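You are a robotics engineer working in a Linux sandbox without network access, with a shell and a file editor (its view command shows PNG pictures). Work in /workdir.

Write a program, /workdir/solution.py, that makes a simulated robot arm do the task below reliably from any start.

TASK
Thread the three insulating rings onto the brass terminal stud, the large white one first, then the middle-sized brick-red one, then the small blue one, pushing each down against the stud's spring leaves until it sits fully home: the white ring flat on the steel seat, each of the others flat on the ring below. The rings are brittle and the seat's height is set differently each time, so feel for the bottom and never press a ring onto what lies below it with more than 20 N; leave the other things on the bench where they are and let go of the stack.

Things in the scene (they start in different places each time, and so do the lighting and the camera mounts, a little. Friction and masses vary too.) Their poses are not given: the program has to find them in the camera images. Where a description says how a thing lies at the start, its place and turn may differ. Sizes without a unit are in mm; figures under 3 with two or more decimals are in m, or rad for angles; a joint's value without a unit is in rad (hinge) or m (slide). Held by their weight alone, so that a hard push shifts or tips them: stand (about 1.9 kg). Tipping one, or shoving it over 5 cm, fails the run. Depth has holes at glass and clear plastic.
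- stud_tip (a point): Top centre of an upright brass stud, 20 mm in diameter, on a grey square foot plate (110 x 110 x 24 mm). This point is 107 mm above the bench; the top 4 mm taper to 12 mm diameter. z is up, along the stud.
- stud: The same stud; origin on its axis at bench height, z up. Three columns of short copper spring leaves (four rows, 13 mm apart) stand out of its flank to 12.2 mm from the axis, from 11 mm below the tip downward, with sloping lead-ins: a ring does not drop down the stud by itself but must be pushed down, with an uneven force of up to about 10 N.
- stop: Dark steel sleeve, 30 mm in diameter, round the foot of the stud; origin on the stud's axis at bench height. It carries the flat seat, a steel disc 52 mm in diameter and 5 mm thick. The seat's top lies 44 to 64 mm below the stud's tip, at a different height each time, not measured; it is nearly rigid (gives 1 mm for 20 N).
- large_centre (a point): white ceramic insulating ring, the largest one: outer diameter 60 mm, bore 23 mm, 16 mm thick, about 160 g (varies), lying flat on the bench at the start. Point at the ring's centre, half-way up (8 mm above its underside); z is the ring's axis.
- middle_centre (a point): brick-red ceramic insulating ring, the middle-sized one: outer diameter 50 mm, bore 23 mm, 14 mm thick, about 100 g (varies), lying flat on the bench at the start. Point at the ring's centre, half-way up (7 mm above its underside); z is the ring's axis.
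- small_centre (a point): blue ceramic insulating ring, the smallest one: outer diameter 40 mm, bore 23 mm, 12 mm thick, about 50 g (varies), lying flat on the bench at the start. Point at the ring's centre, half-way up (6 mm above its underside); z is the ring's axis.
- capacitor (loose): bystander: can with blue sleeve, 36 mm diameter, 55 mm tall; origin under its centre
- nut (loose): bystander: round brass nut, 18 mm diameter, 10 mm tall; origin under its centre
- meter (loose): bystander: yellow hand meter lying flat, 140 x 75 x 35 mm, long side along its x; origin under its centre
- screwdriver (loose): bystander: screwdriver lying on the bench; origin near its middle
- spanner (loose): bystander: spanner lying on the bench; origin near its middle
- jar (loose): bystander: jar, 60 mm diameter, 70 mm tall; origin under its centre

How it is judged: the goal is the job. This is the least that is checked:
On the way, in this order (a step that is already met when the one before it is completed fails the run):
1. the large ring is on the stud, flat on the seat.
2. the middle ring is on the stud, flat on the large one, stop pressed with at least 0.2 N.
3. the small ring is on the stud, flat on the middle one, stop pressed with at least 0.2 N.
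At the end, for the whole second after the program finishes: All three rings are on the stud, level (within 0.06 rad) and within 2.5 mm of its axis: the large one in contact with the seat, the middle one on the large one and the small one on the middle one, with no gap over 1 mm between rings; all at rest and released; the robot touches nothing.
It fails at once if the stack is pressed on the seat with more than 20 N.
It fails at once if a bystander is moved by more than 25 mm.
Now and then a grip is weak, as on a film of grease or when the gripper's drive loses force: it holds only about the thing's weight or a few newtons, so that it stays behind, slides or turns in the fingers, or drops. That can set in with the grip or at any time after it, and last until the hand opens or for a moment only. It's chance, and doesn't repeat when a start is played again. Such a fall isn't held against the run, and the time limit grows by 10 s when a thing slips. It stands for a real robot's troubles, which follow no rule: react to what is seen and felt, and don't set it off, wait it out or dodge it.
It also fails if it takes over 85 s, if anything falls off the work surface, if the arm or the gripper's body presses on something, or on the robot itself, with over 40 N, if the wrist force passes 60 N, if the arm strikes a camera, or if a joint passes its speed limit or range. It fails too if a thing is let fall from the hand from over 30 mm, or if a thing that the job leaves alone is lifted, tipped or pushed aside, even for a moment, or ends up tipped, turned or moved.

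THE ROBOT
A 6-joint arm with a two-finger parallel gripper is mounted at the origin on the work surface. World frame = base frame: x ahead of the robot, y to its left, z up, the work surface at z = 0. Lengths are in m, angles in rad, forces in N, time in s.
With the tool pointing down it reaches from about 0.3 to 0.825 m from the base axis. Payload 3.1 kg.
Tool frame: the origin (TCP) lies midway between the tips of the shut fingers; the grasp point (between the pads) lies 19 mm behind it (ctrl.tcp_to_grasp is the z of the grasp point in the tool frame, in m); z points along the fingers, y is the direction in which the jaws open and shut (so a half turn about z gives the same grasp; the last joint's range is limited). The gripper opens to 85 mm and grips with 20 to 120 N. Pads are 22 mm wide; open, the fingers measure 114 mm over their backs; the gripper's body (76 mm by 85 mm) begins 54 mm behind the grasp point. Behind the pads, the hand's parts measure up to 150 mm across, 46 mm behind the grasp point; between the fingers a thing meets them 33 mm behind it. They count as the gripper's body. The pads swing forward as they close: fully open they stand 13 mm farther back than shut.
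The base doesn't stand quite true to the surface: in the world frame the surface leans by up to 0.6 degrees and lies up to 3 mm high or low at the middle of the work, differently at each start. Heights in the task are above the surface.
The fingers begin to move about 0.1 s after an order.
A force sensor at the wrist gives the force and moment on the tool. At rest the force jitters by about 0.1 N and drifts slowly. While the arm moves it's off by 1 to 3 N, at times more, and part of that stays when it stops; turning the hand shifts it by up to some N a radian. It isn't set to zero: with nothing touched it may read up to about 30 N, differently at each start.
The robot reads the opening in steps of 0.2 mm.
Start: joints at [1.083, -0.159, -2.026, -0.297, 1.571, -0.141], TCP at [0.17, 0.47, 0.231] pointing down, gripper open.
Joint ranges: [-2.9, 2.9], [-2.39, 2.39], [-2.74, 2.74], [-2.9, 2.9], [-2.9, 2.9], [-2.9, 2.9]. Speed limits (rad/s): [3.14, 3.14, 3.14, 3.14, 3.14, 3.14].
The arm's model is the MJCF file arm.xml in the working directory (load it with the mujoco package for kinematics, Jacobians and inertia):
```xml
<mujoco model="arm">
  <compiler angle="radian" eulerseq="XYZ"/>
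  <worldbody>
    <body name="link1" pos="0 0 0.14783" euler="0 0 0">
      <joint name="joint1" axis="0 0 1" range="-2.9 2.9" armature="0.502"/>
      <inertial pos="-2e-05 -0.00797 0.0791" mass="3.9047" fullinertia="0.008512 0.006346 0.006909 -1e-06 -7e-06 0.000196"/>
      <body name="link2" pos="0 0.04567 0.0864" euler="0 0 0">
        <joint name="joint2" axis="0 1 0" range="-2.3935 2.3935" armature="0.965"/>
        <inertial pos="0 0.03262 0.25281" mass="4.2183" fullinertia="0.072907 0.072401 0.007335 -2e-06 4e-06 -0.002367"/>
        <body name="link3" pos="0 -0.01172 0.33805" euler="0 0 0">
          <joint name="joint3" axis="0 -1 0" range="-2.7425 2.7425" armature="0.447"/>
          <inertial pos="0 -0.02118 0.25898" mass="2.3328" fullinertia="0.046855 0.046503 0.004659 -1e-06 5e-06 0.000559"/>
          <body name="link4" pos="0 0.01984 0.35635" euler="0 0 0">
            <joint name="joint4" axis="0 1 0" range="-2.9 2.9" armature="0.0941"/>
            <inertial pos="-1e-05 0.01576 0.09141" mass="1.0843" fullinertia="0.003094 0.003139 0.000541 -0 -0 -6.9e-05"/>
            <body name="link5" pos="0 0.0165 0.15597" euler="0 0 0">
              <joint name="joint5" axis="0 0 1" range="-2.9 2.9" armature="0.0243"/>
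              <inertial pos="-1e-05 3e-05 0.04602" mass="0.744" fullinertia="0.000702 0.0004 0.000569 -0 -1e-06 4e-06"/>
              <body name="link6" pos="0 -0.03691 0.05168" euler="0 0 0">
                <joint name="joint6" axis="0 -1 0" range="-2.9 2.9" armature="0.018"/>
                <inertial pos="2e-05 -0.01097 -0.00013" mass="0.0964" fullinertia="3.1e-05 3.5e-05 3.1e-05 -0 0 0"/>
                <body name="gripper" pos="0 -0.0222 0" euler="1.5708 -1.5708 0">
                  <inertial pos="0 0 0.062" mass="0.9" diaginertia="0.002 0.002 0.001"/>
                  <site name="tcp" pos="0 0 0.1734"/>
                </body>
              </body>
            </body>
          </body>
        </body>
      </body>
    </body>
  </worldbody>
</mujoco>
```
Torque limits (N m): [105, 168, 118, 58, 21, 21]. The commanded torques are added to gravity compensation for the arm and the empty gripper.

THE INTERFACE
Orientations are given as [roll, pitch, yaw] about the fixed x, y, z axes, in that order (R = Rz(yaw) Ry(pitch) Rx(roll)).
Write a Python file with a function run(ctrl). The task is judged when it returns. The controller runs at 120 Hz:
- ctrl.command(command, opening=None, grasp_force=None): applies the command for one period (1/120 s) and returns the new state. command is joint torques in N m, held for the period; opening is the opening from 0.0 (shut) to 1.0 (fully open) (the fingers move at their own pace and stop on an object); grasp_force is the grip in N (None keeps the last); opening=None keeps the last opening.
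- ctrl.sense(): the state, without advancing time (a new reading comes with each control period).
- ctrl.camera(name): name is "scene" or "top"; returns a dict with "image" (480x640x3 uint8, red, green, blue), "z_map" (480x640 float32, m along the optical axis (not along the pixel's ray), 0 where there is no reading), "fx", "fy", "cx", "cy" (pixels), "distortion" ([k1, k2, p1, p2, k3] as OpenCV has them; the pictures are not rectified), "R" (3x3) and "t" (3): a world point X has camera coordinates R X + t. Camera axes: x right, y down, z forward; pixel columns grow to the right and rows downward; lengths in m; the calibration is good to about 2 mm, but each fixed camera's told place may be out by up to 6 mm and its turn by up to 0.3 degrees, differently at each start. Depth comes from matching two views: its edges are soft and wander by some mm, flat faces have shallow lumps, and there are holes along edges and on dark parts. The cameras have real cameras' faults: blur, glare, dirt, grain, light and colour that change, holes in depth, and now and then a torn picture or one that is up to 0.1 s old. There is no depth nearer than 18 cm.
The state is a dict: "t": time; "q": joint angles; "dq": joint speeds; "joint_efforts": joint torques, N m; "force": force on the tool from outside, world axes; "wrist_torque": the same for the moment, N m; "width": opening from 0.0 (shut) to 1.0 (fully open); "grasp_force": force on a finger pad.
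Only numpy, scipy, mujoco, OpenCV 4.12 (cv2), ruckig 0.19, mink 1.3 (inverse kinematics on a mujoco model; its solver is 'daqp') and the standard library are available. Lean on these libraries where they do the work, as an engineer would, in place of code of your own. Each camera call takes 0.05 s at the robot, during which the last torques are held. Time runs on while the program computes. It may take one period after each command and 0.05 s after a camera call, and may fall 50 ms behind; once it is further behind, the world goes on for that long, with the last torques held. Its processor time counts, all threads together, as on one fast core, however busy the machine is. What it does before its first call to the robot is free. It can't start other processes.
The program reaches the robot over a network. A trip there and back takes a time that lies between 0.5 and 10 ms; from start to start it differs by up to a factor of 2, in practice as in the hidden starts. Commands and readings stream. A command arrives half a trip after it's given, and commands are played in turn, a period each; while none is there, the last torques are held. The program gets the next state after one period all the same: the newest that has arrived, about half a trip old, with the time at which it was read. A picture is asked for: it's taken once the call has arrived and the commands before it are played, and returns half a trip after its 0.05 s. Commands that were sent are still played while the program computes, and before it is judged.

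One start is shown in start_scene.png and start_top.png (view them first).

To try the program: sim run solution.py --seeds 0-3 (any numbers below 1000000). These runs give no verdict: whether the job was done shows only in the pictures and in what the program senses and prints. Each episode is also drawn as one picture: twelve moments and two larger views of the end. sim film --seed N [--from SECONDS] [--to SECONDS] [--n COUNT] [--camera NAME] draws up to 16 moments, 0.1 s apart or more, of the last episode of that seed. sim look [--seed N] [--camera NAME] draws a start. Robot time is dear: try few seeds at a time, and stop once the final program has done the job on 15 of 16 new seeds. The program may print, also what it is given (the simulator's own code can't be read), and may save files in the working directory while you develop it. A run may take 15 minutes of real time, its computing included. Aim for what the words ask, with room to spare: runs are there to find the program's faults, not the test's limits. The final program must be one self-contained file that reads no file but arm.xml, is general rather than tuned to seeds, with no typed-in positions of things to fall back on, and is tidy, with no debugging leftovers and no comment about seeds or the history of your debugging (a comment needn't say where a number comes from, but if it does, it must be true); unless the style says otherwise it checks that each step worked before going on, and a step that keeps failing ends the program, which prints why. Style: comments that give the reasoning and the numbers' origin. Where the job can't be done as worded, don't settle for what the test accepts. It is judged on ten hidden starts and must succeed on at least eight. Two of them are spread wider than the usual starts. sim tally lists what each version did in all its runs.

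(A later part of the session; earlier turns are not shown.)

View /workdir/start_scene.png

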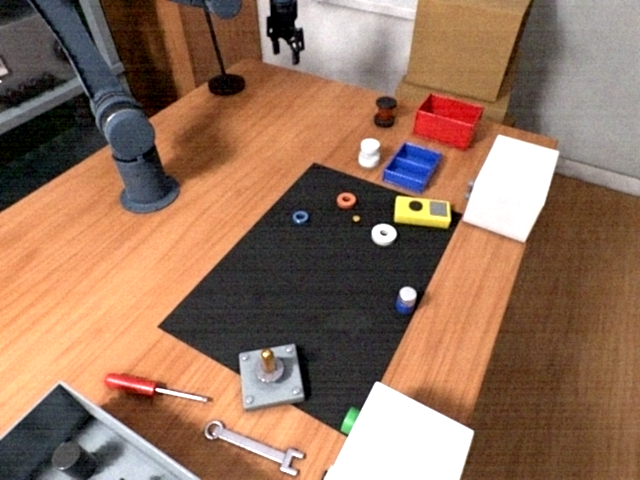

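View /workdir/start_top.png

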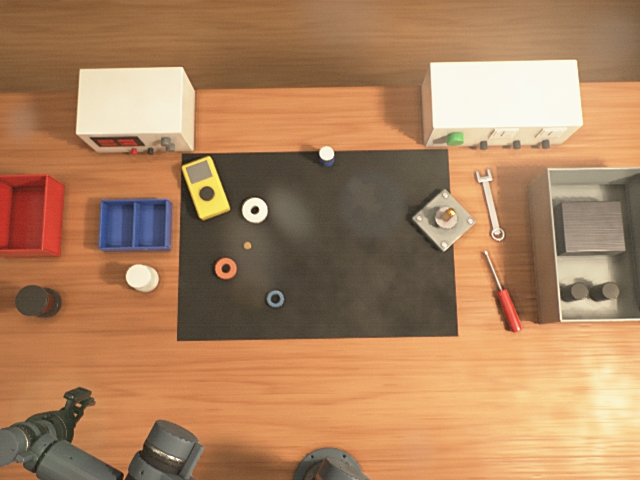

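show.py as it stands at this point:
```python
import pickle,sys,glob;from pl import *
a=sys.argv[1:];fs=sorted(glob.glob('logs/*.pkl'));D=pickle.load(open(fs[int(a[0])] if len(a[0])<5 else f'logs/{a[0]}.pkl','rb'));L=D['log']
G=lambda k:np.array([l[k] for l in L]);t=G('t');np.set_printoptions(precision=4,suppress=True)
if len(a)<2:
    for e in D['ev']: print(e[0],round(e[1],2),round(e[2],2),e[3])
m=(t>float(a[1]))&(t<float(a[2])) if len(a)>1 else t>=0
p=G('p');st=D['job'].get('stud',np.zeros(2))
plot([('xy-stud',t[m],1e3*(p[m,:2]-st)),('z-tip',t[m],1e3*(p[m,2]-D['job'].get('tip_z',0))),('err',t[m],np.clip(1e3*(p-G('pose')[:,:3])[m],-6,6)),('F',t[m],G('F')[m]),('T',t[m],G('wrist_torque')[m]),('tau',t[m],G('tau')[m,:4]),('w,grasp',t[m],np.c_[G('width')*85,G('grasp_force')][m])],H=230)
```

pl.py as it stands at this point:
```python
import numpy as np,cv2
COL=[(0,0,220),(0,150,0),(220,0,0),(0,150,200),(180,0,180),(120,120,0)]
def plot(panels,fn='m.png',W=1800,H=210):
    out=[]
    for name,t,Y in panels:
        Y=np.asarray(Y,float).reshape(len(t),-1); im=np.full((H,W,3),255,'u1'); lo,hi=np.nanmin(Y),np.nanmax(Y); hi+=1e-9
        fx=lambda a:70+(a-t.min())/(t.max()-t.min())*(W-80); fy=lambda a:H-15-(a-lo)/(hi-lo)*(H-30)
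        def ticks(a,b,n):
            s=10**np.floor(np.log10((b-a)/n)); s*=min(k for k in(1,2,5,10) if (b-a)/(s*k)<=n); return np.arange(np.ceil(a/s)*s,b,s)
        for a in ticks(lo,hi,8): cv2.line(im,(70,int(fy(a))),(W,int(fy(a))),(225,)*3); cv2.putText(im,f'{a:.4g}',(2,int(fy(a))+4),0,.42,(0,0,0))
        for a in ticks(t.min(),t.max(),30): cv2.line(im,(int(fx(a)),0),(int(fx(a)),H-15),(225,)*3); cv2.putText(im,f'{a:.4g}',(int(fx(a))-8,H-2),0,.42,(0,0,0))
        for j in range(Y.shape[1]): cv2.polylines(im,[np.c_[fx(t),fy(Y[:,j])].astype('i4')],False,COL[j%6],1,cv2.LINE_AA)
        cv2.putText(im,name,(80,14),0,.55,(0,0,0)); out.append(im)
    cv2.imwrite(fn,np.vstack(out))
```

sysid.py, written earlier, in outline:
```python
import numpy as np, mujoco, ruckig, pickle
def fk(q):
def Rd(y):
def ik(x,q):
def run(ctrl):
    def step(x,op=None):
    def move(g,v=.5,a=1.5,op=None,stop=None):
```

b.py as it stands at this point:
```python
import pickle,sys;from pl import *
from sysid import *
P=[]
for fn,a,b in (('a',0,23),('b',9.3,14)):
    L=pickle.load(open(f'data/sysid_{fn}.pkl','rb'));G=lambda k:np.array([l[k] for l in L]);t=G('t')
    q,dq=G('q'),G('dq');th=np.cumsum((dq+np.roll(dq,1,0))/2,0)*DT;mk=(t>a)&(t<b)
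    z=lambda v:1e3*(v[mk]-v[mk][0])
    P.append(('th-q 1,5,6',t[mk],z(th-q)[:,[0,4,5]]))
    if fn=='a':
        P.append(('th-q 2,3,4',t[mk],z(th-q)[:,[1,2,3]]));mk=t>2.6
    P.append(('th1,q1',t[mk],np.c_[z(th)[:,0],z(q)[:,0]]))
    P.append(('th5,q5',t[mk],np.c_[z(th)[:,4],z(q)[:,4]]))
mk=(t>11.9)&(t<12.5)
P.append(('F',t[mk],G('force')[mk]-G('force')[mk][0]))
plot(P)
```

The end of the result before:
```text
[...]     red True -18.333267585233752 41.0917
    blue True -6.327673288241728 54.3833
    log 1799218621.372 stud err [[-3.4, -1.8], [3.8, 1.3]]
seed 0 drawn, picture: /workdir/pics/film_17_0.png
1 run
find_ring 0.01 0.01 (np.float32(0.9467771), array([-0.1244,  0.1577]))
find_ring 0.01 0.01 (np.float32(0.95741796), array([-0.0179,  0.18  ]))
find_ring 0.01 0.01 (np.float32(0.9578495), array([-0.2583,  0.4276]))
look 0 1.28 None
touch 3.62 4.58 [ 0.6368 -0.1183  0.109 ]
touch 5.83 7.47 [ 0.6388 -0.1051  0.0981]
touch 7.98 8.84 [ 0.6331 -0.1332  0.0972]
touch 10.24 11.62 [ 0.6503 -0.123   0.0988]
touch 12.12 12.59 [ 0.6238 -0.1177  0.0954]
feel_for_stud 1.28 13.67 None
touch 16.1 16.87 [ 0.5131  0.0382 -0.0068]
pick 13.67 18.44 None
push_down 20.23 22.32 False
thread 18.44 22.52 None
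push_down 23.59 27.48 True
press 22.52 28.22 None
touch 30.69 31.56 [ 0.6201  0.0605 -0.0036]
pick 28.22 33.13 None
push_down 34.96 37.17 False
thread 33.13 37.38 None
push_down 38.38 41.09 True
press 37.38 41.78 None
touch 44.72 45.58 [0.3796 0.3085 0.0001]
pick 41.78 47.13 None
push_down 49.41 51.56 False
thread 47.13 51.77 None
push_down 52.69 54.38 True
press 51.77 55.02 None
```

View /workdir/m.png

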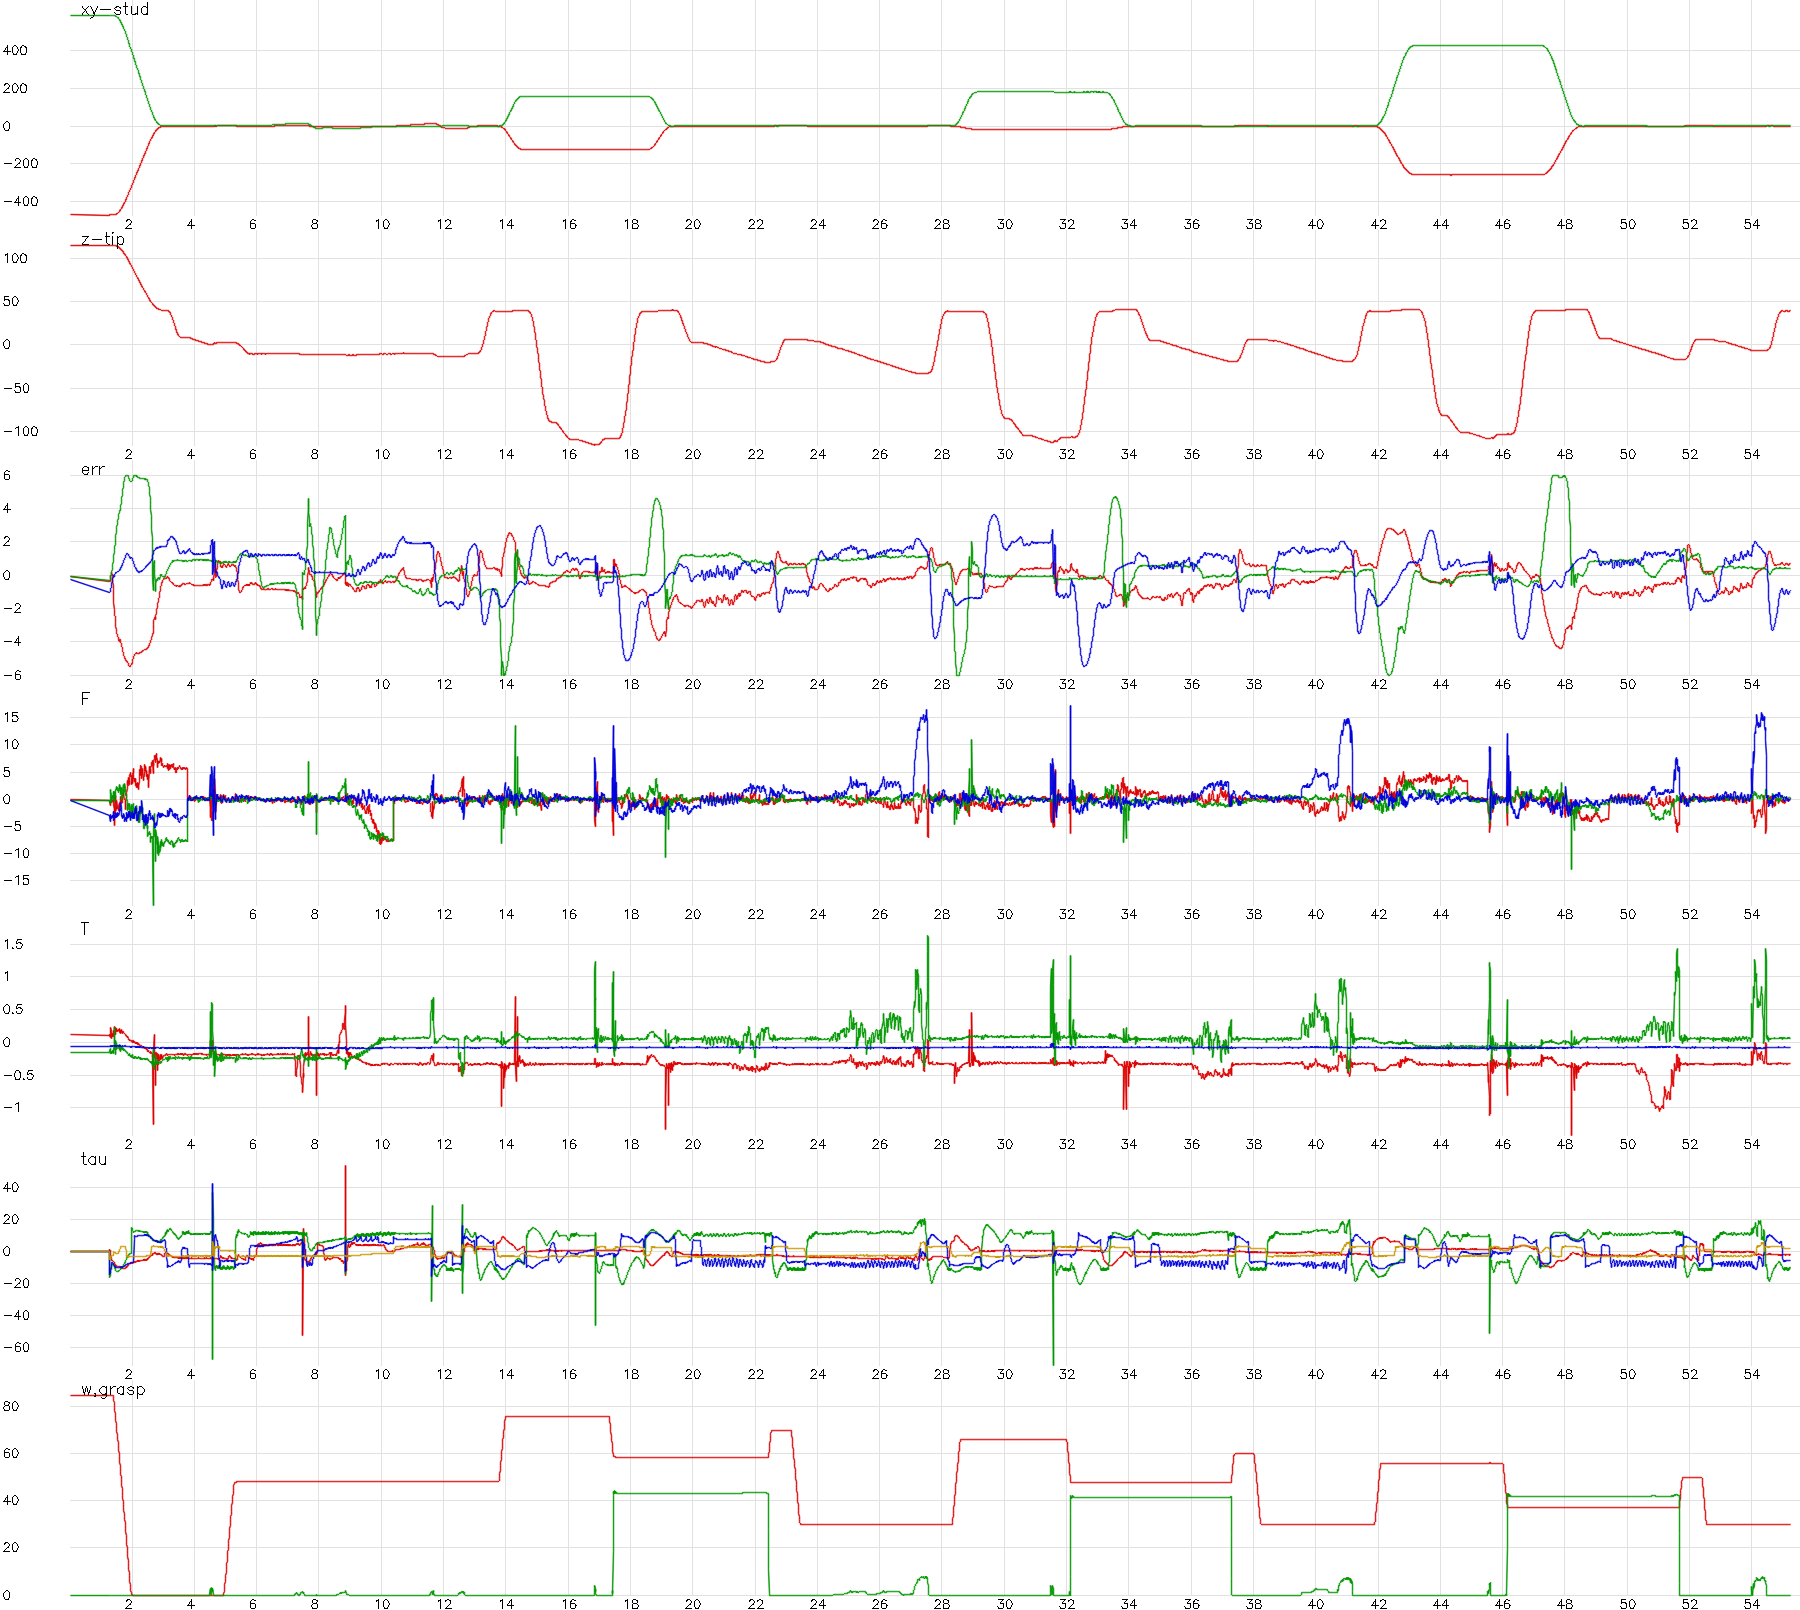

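```bash
cd /workdir; python show.py -1 20 28.5
```

View /workdir/m.png

View /workdir/pics/film_17_0.png

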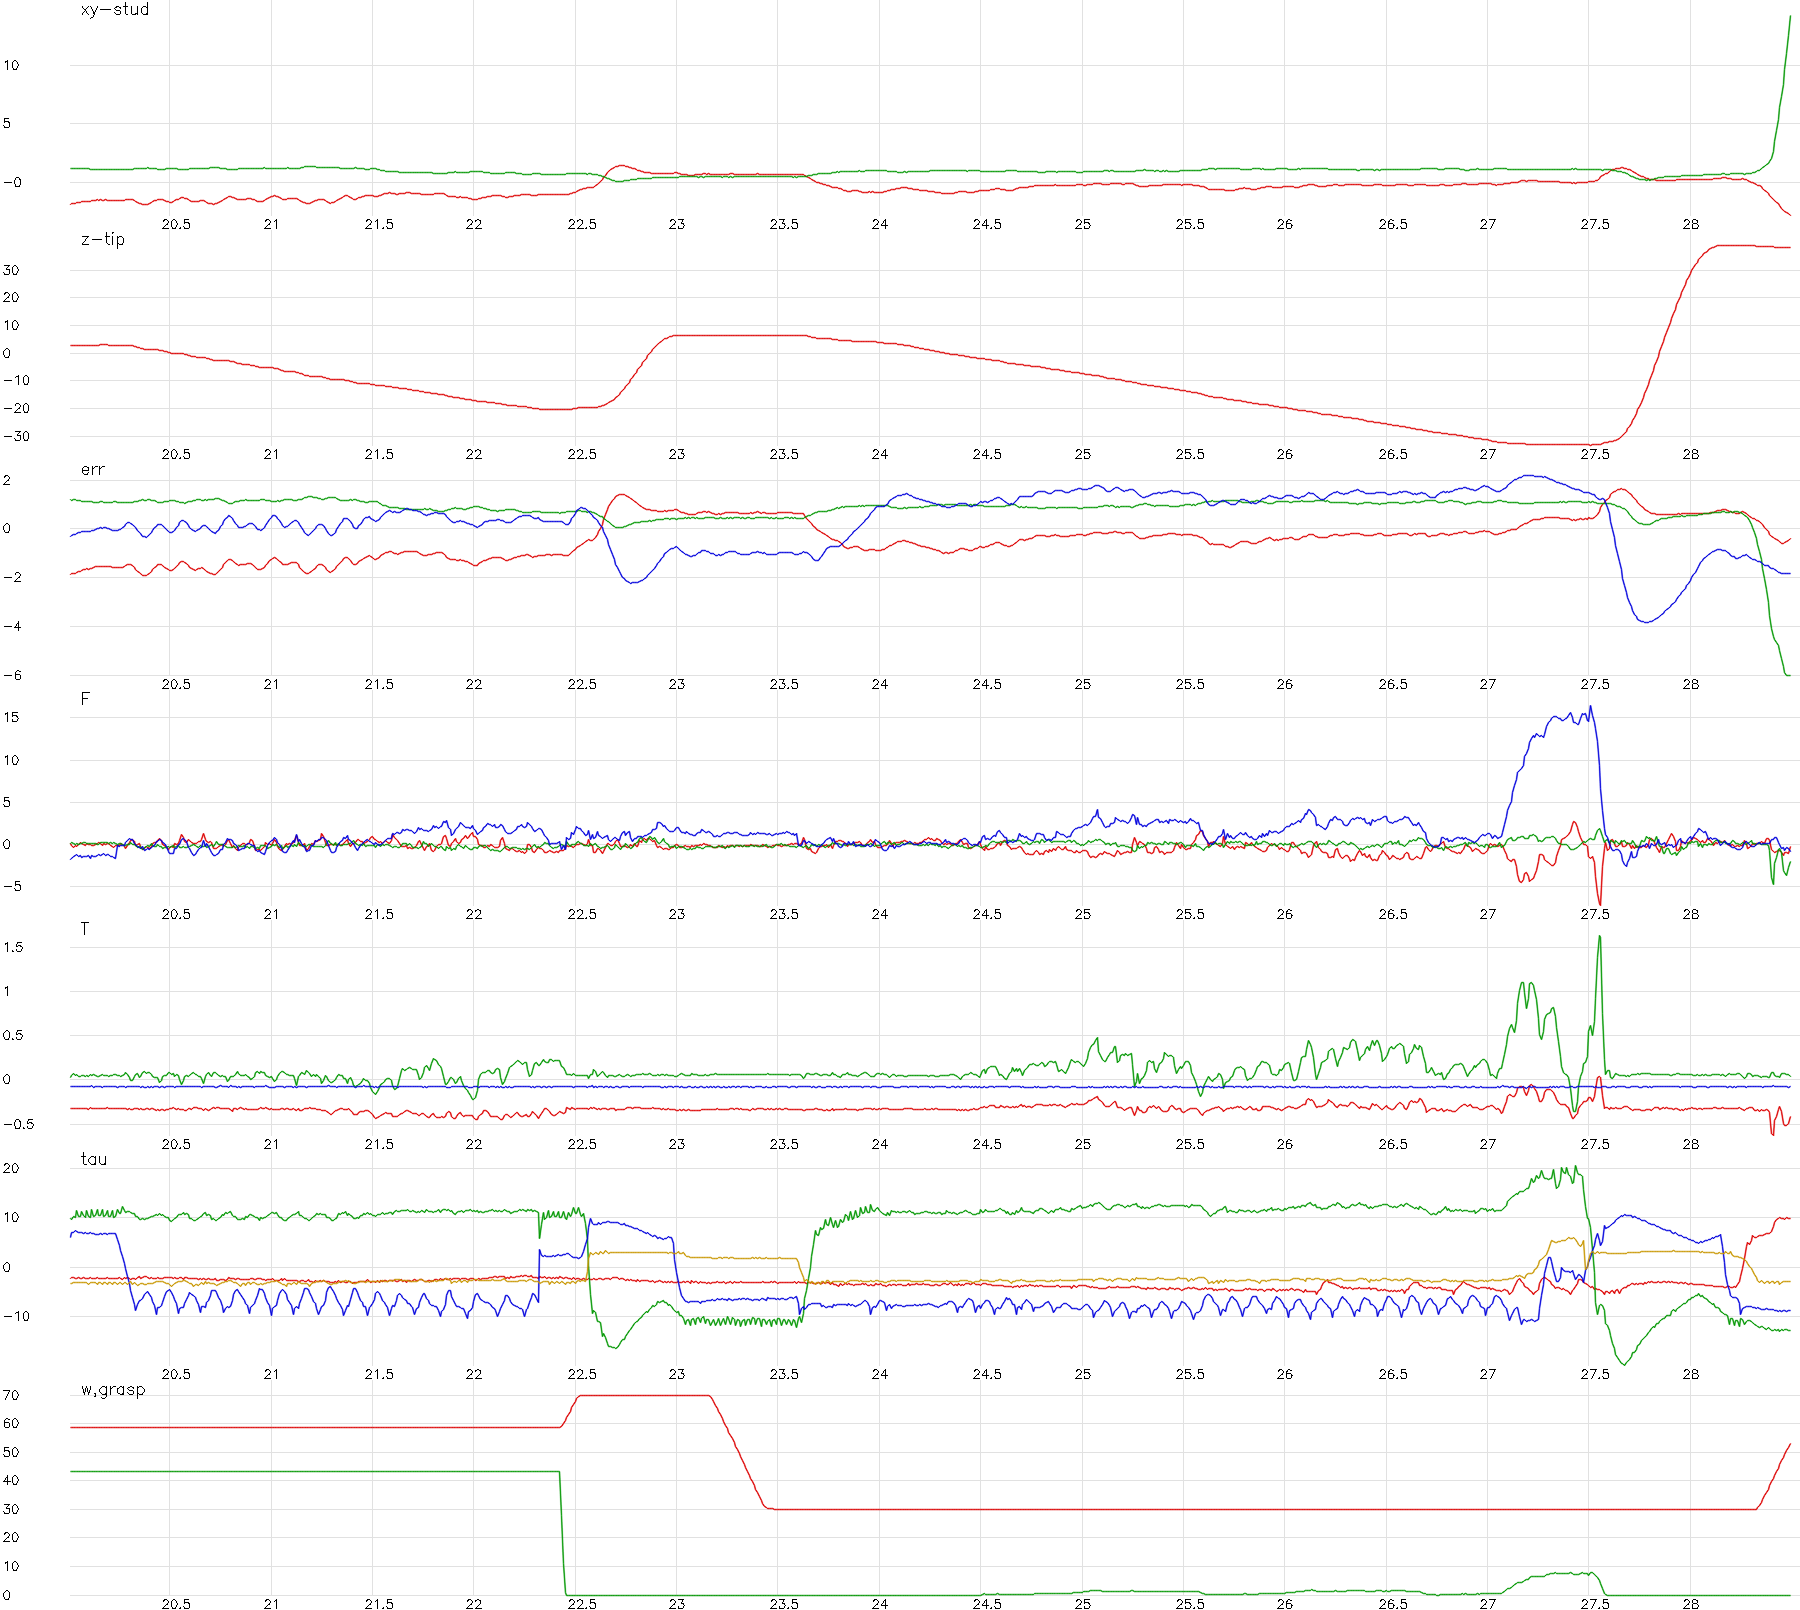

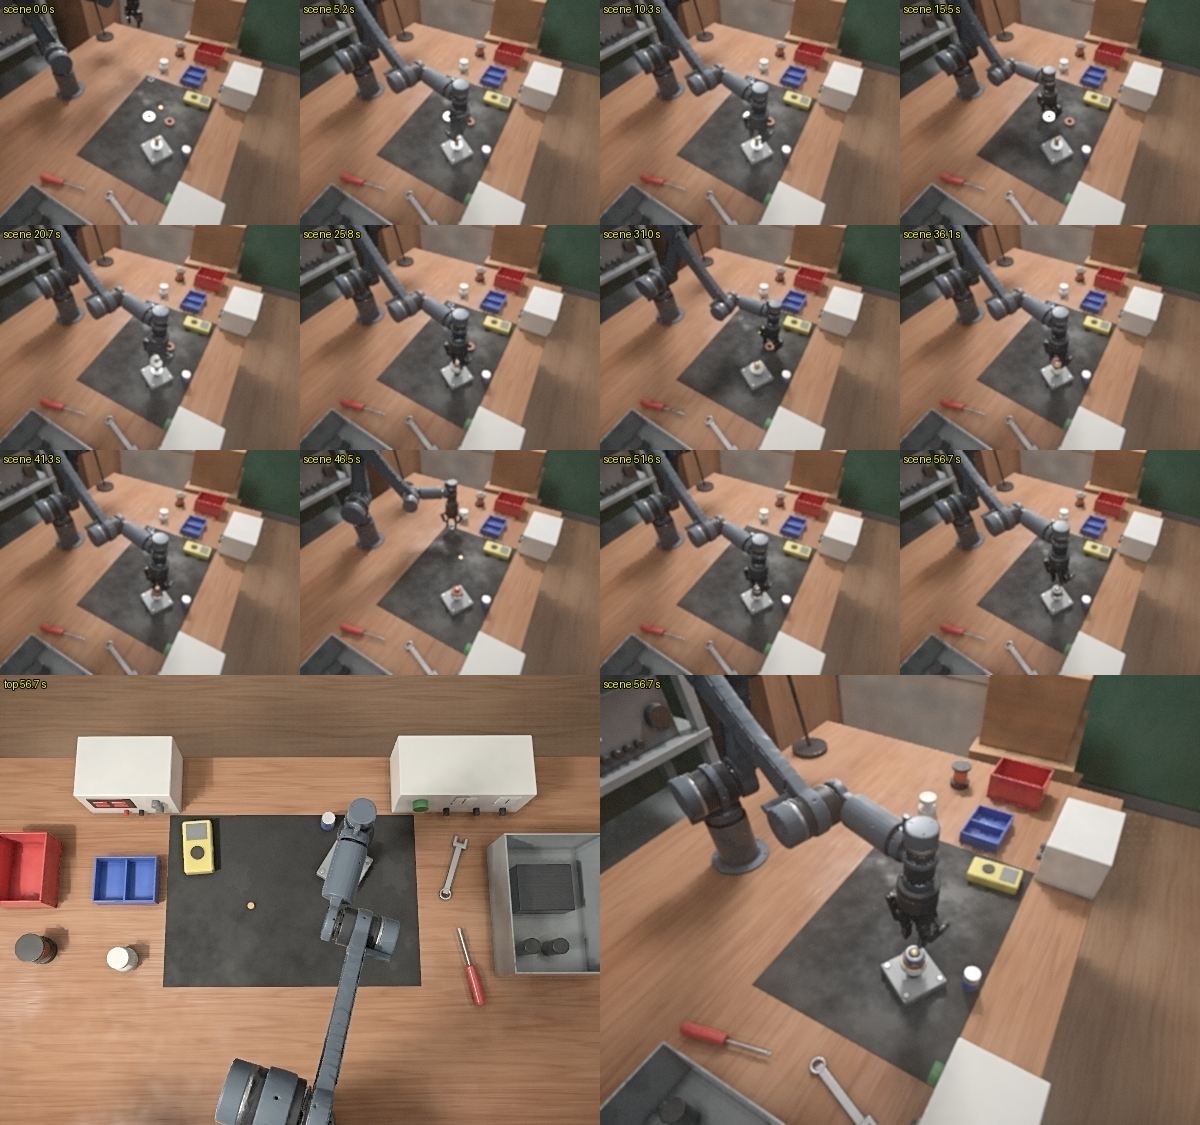

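```bash
cd /workdir; cat > b.py <<'E'
import pickle,sys,glob;from pl import *
from sysid import *
from scipy.ndimage import uniform_filter1d as uf
np.set_printoptions(precision=3,suppress=True,linewidth=150)
for fn in sorted(glob.glob('logs/*.pkl'))[int(sys.argv[1]):]:
    L=pickle.load(open(fn,'rb'))['log'][3:];G=lambda k:np.array([l[k] for l in L]);t=G('t')
    q,dq,tau,F=G('q'),G('dq'),G('tau'),G('F');N=len(t)
    M=np.zeros((6,6));ql=np.gradient(q,DT,axis=0);JM=m.dof_armature
    acc=np.gradient(ql,DT,axis=0);accm=np.gradient(dq,DT,axis=0);TL=[];g=[]
    for k in range(N):
        d.qpos[:]=q[k];d.qvel[:]=0;mujoco.mj_forward(m,d);g.append(d.qfrc_bias.copy());d.qvel[:]=ql[k];mujoco.mj_forward(m,d);mujoco.mj_fullM(m,d,M)
        TL.append((M-np.diag(JM))@acc[k]+d.qfrc_bias)
    g=np.array(g);TL=np.array(TL); fr=uf(np.roll(tau,1,0)+g-TL-JM*accm,5,axis=0)
    free=(G('grasp_force')<.01)
    for j in (0,1,2,3,5):
        s=np.sign(dq[:,j]);mk=(abs(uf(s*(abs(dq[:,j])>.008),9))>.99)&free
        A=np.c_[s,s*abs(g[:,j])*(j in(1,2)),dq[:,j],np.ones(N)][mk];c=np.linalg.lstsq(A,fr[mk,j],rcond=None)[0]
        print(j,c,np.std(A@c-fr[mk,j]).round(3),abs(g[:,j]).min().round(1),abs(g[:,j]).max().round(1))
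        if j in(1,2): print([(b,np.median((s*fr[:,j]-dq[:,j]*s)[k]).round(2).item()) for b in range(5,50,3) if (k:=mk&(abs(abs(g[:,j])-b)<1.5)).sum()>10])
    mk=(F[:,2]>8)&(G('grasp_force')<15)&(G('grasp_force')>1);print('Fz/pad',np.median(F[mk,2]/G('grasp_force')[mk]))
E
python b.py -1; python show.py -1 53.8 54.7
```

View /workdir/m.png

```text
0 [4.117 0.    2.115 0.009] 0.227 0.0 0.0
1 [ 5.167  0.202  2.258 -0.001] 0.281 9.0 30.3
[(8, 7.35), (11, 8.09), (14, 8.71), (17, 8.71), (20, 9.61), (23, 9.97), (26, 10.99), (29, 11.12)]
2 [5.839 0.103 1.545 0.018] 0.175 11.5 19.5
[(14, 7.34), (17, 7.73), (20, 8.16)]
3 [ 2.789 -0.     0.801  0.001] 0.083 4.5 4.5
5 [ 0.903 -0.     0.363  0.   ] 0.002 0.0 0.0
Fz/pad 2.041919398382622
```

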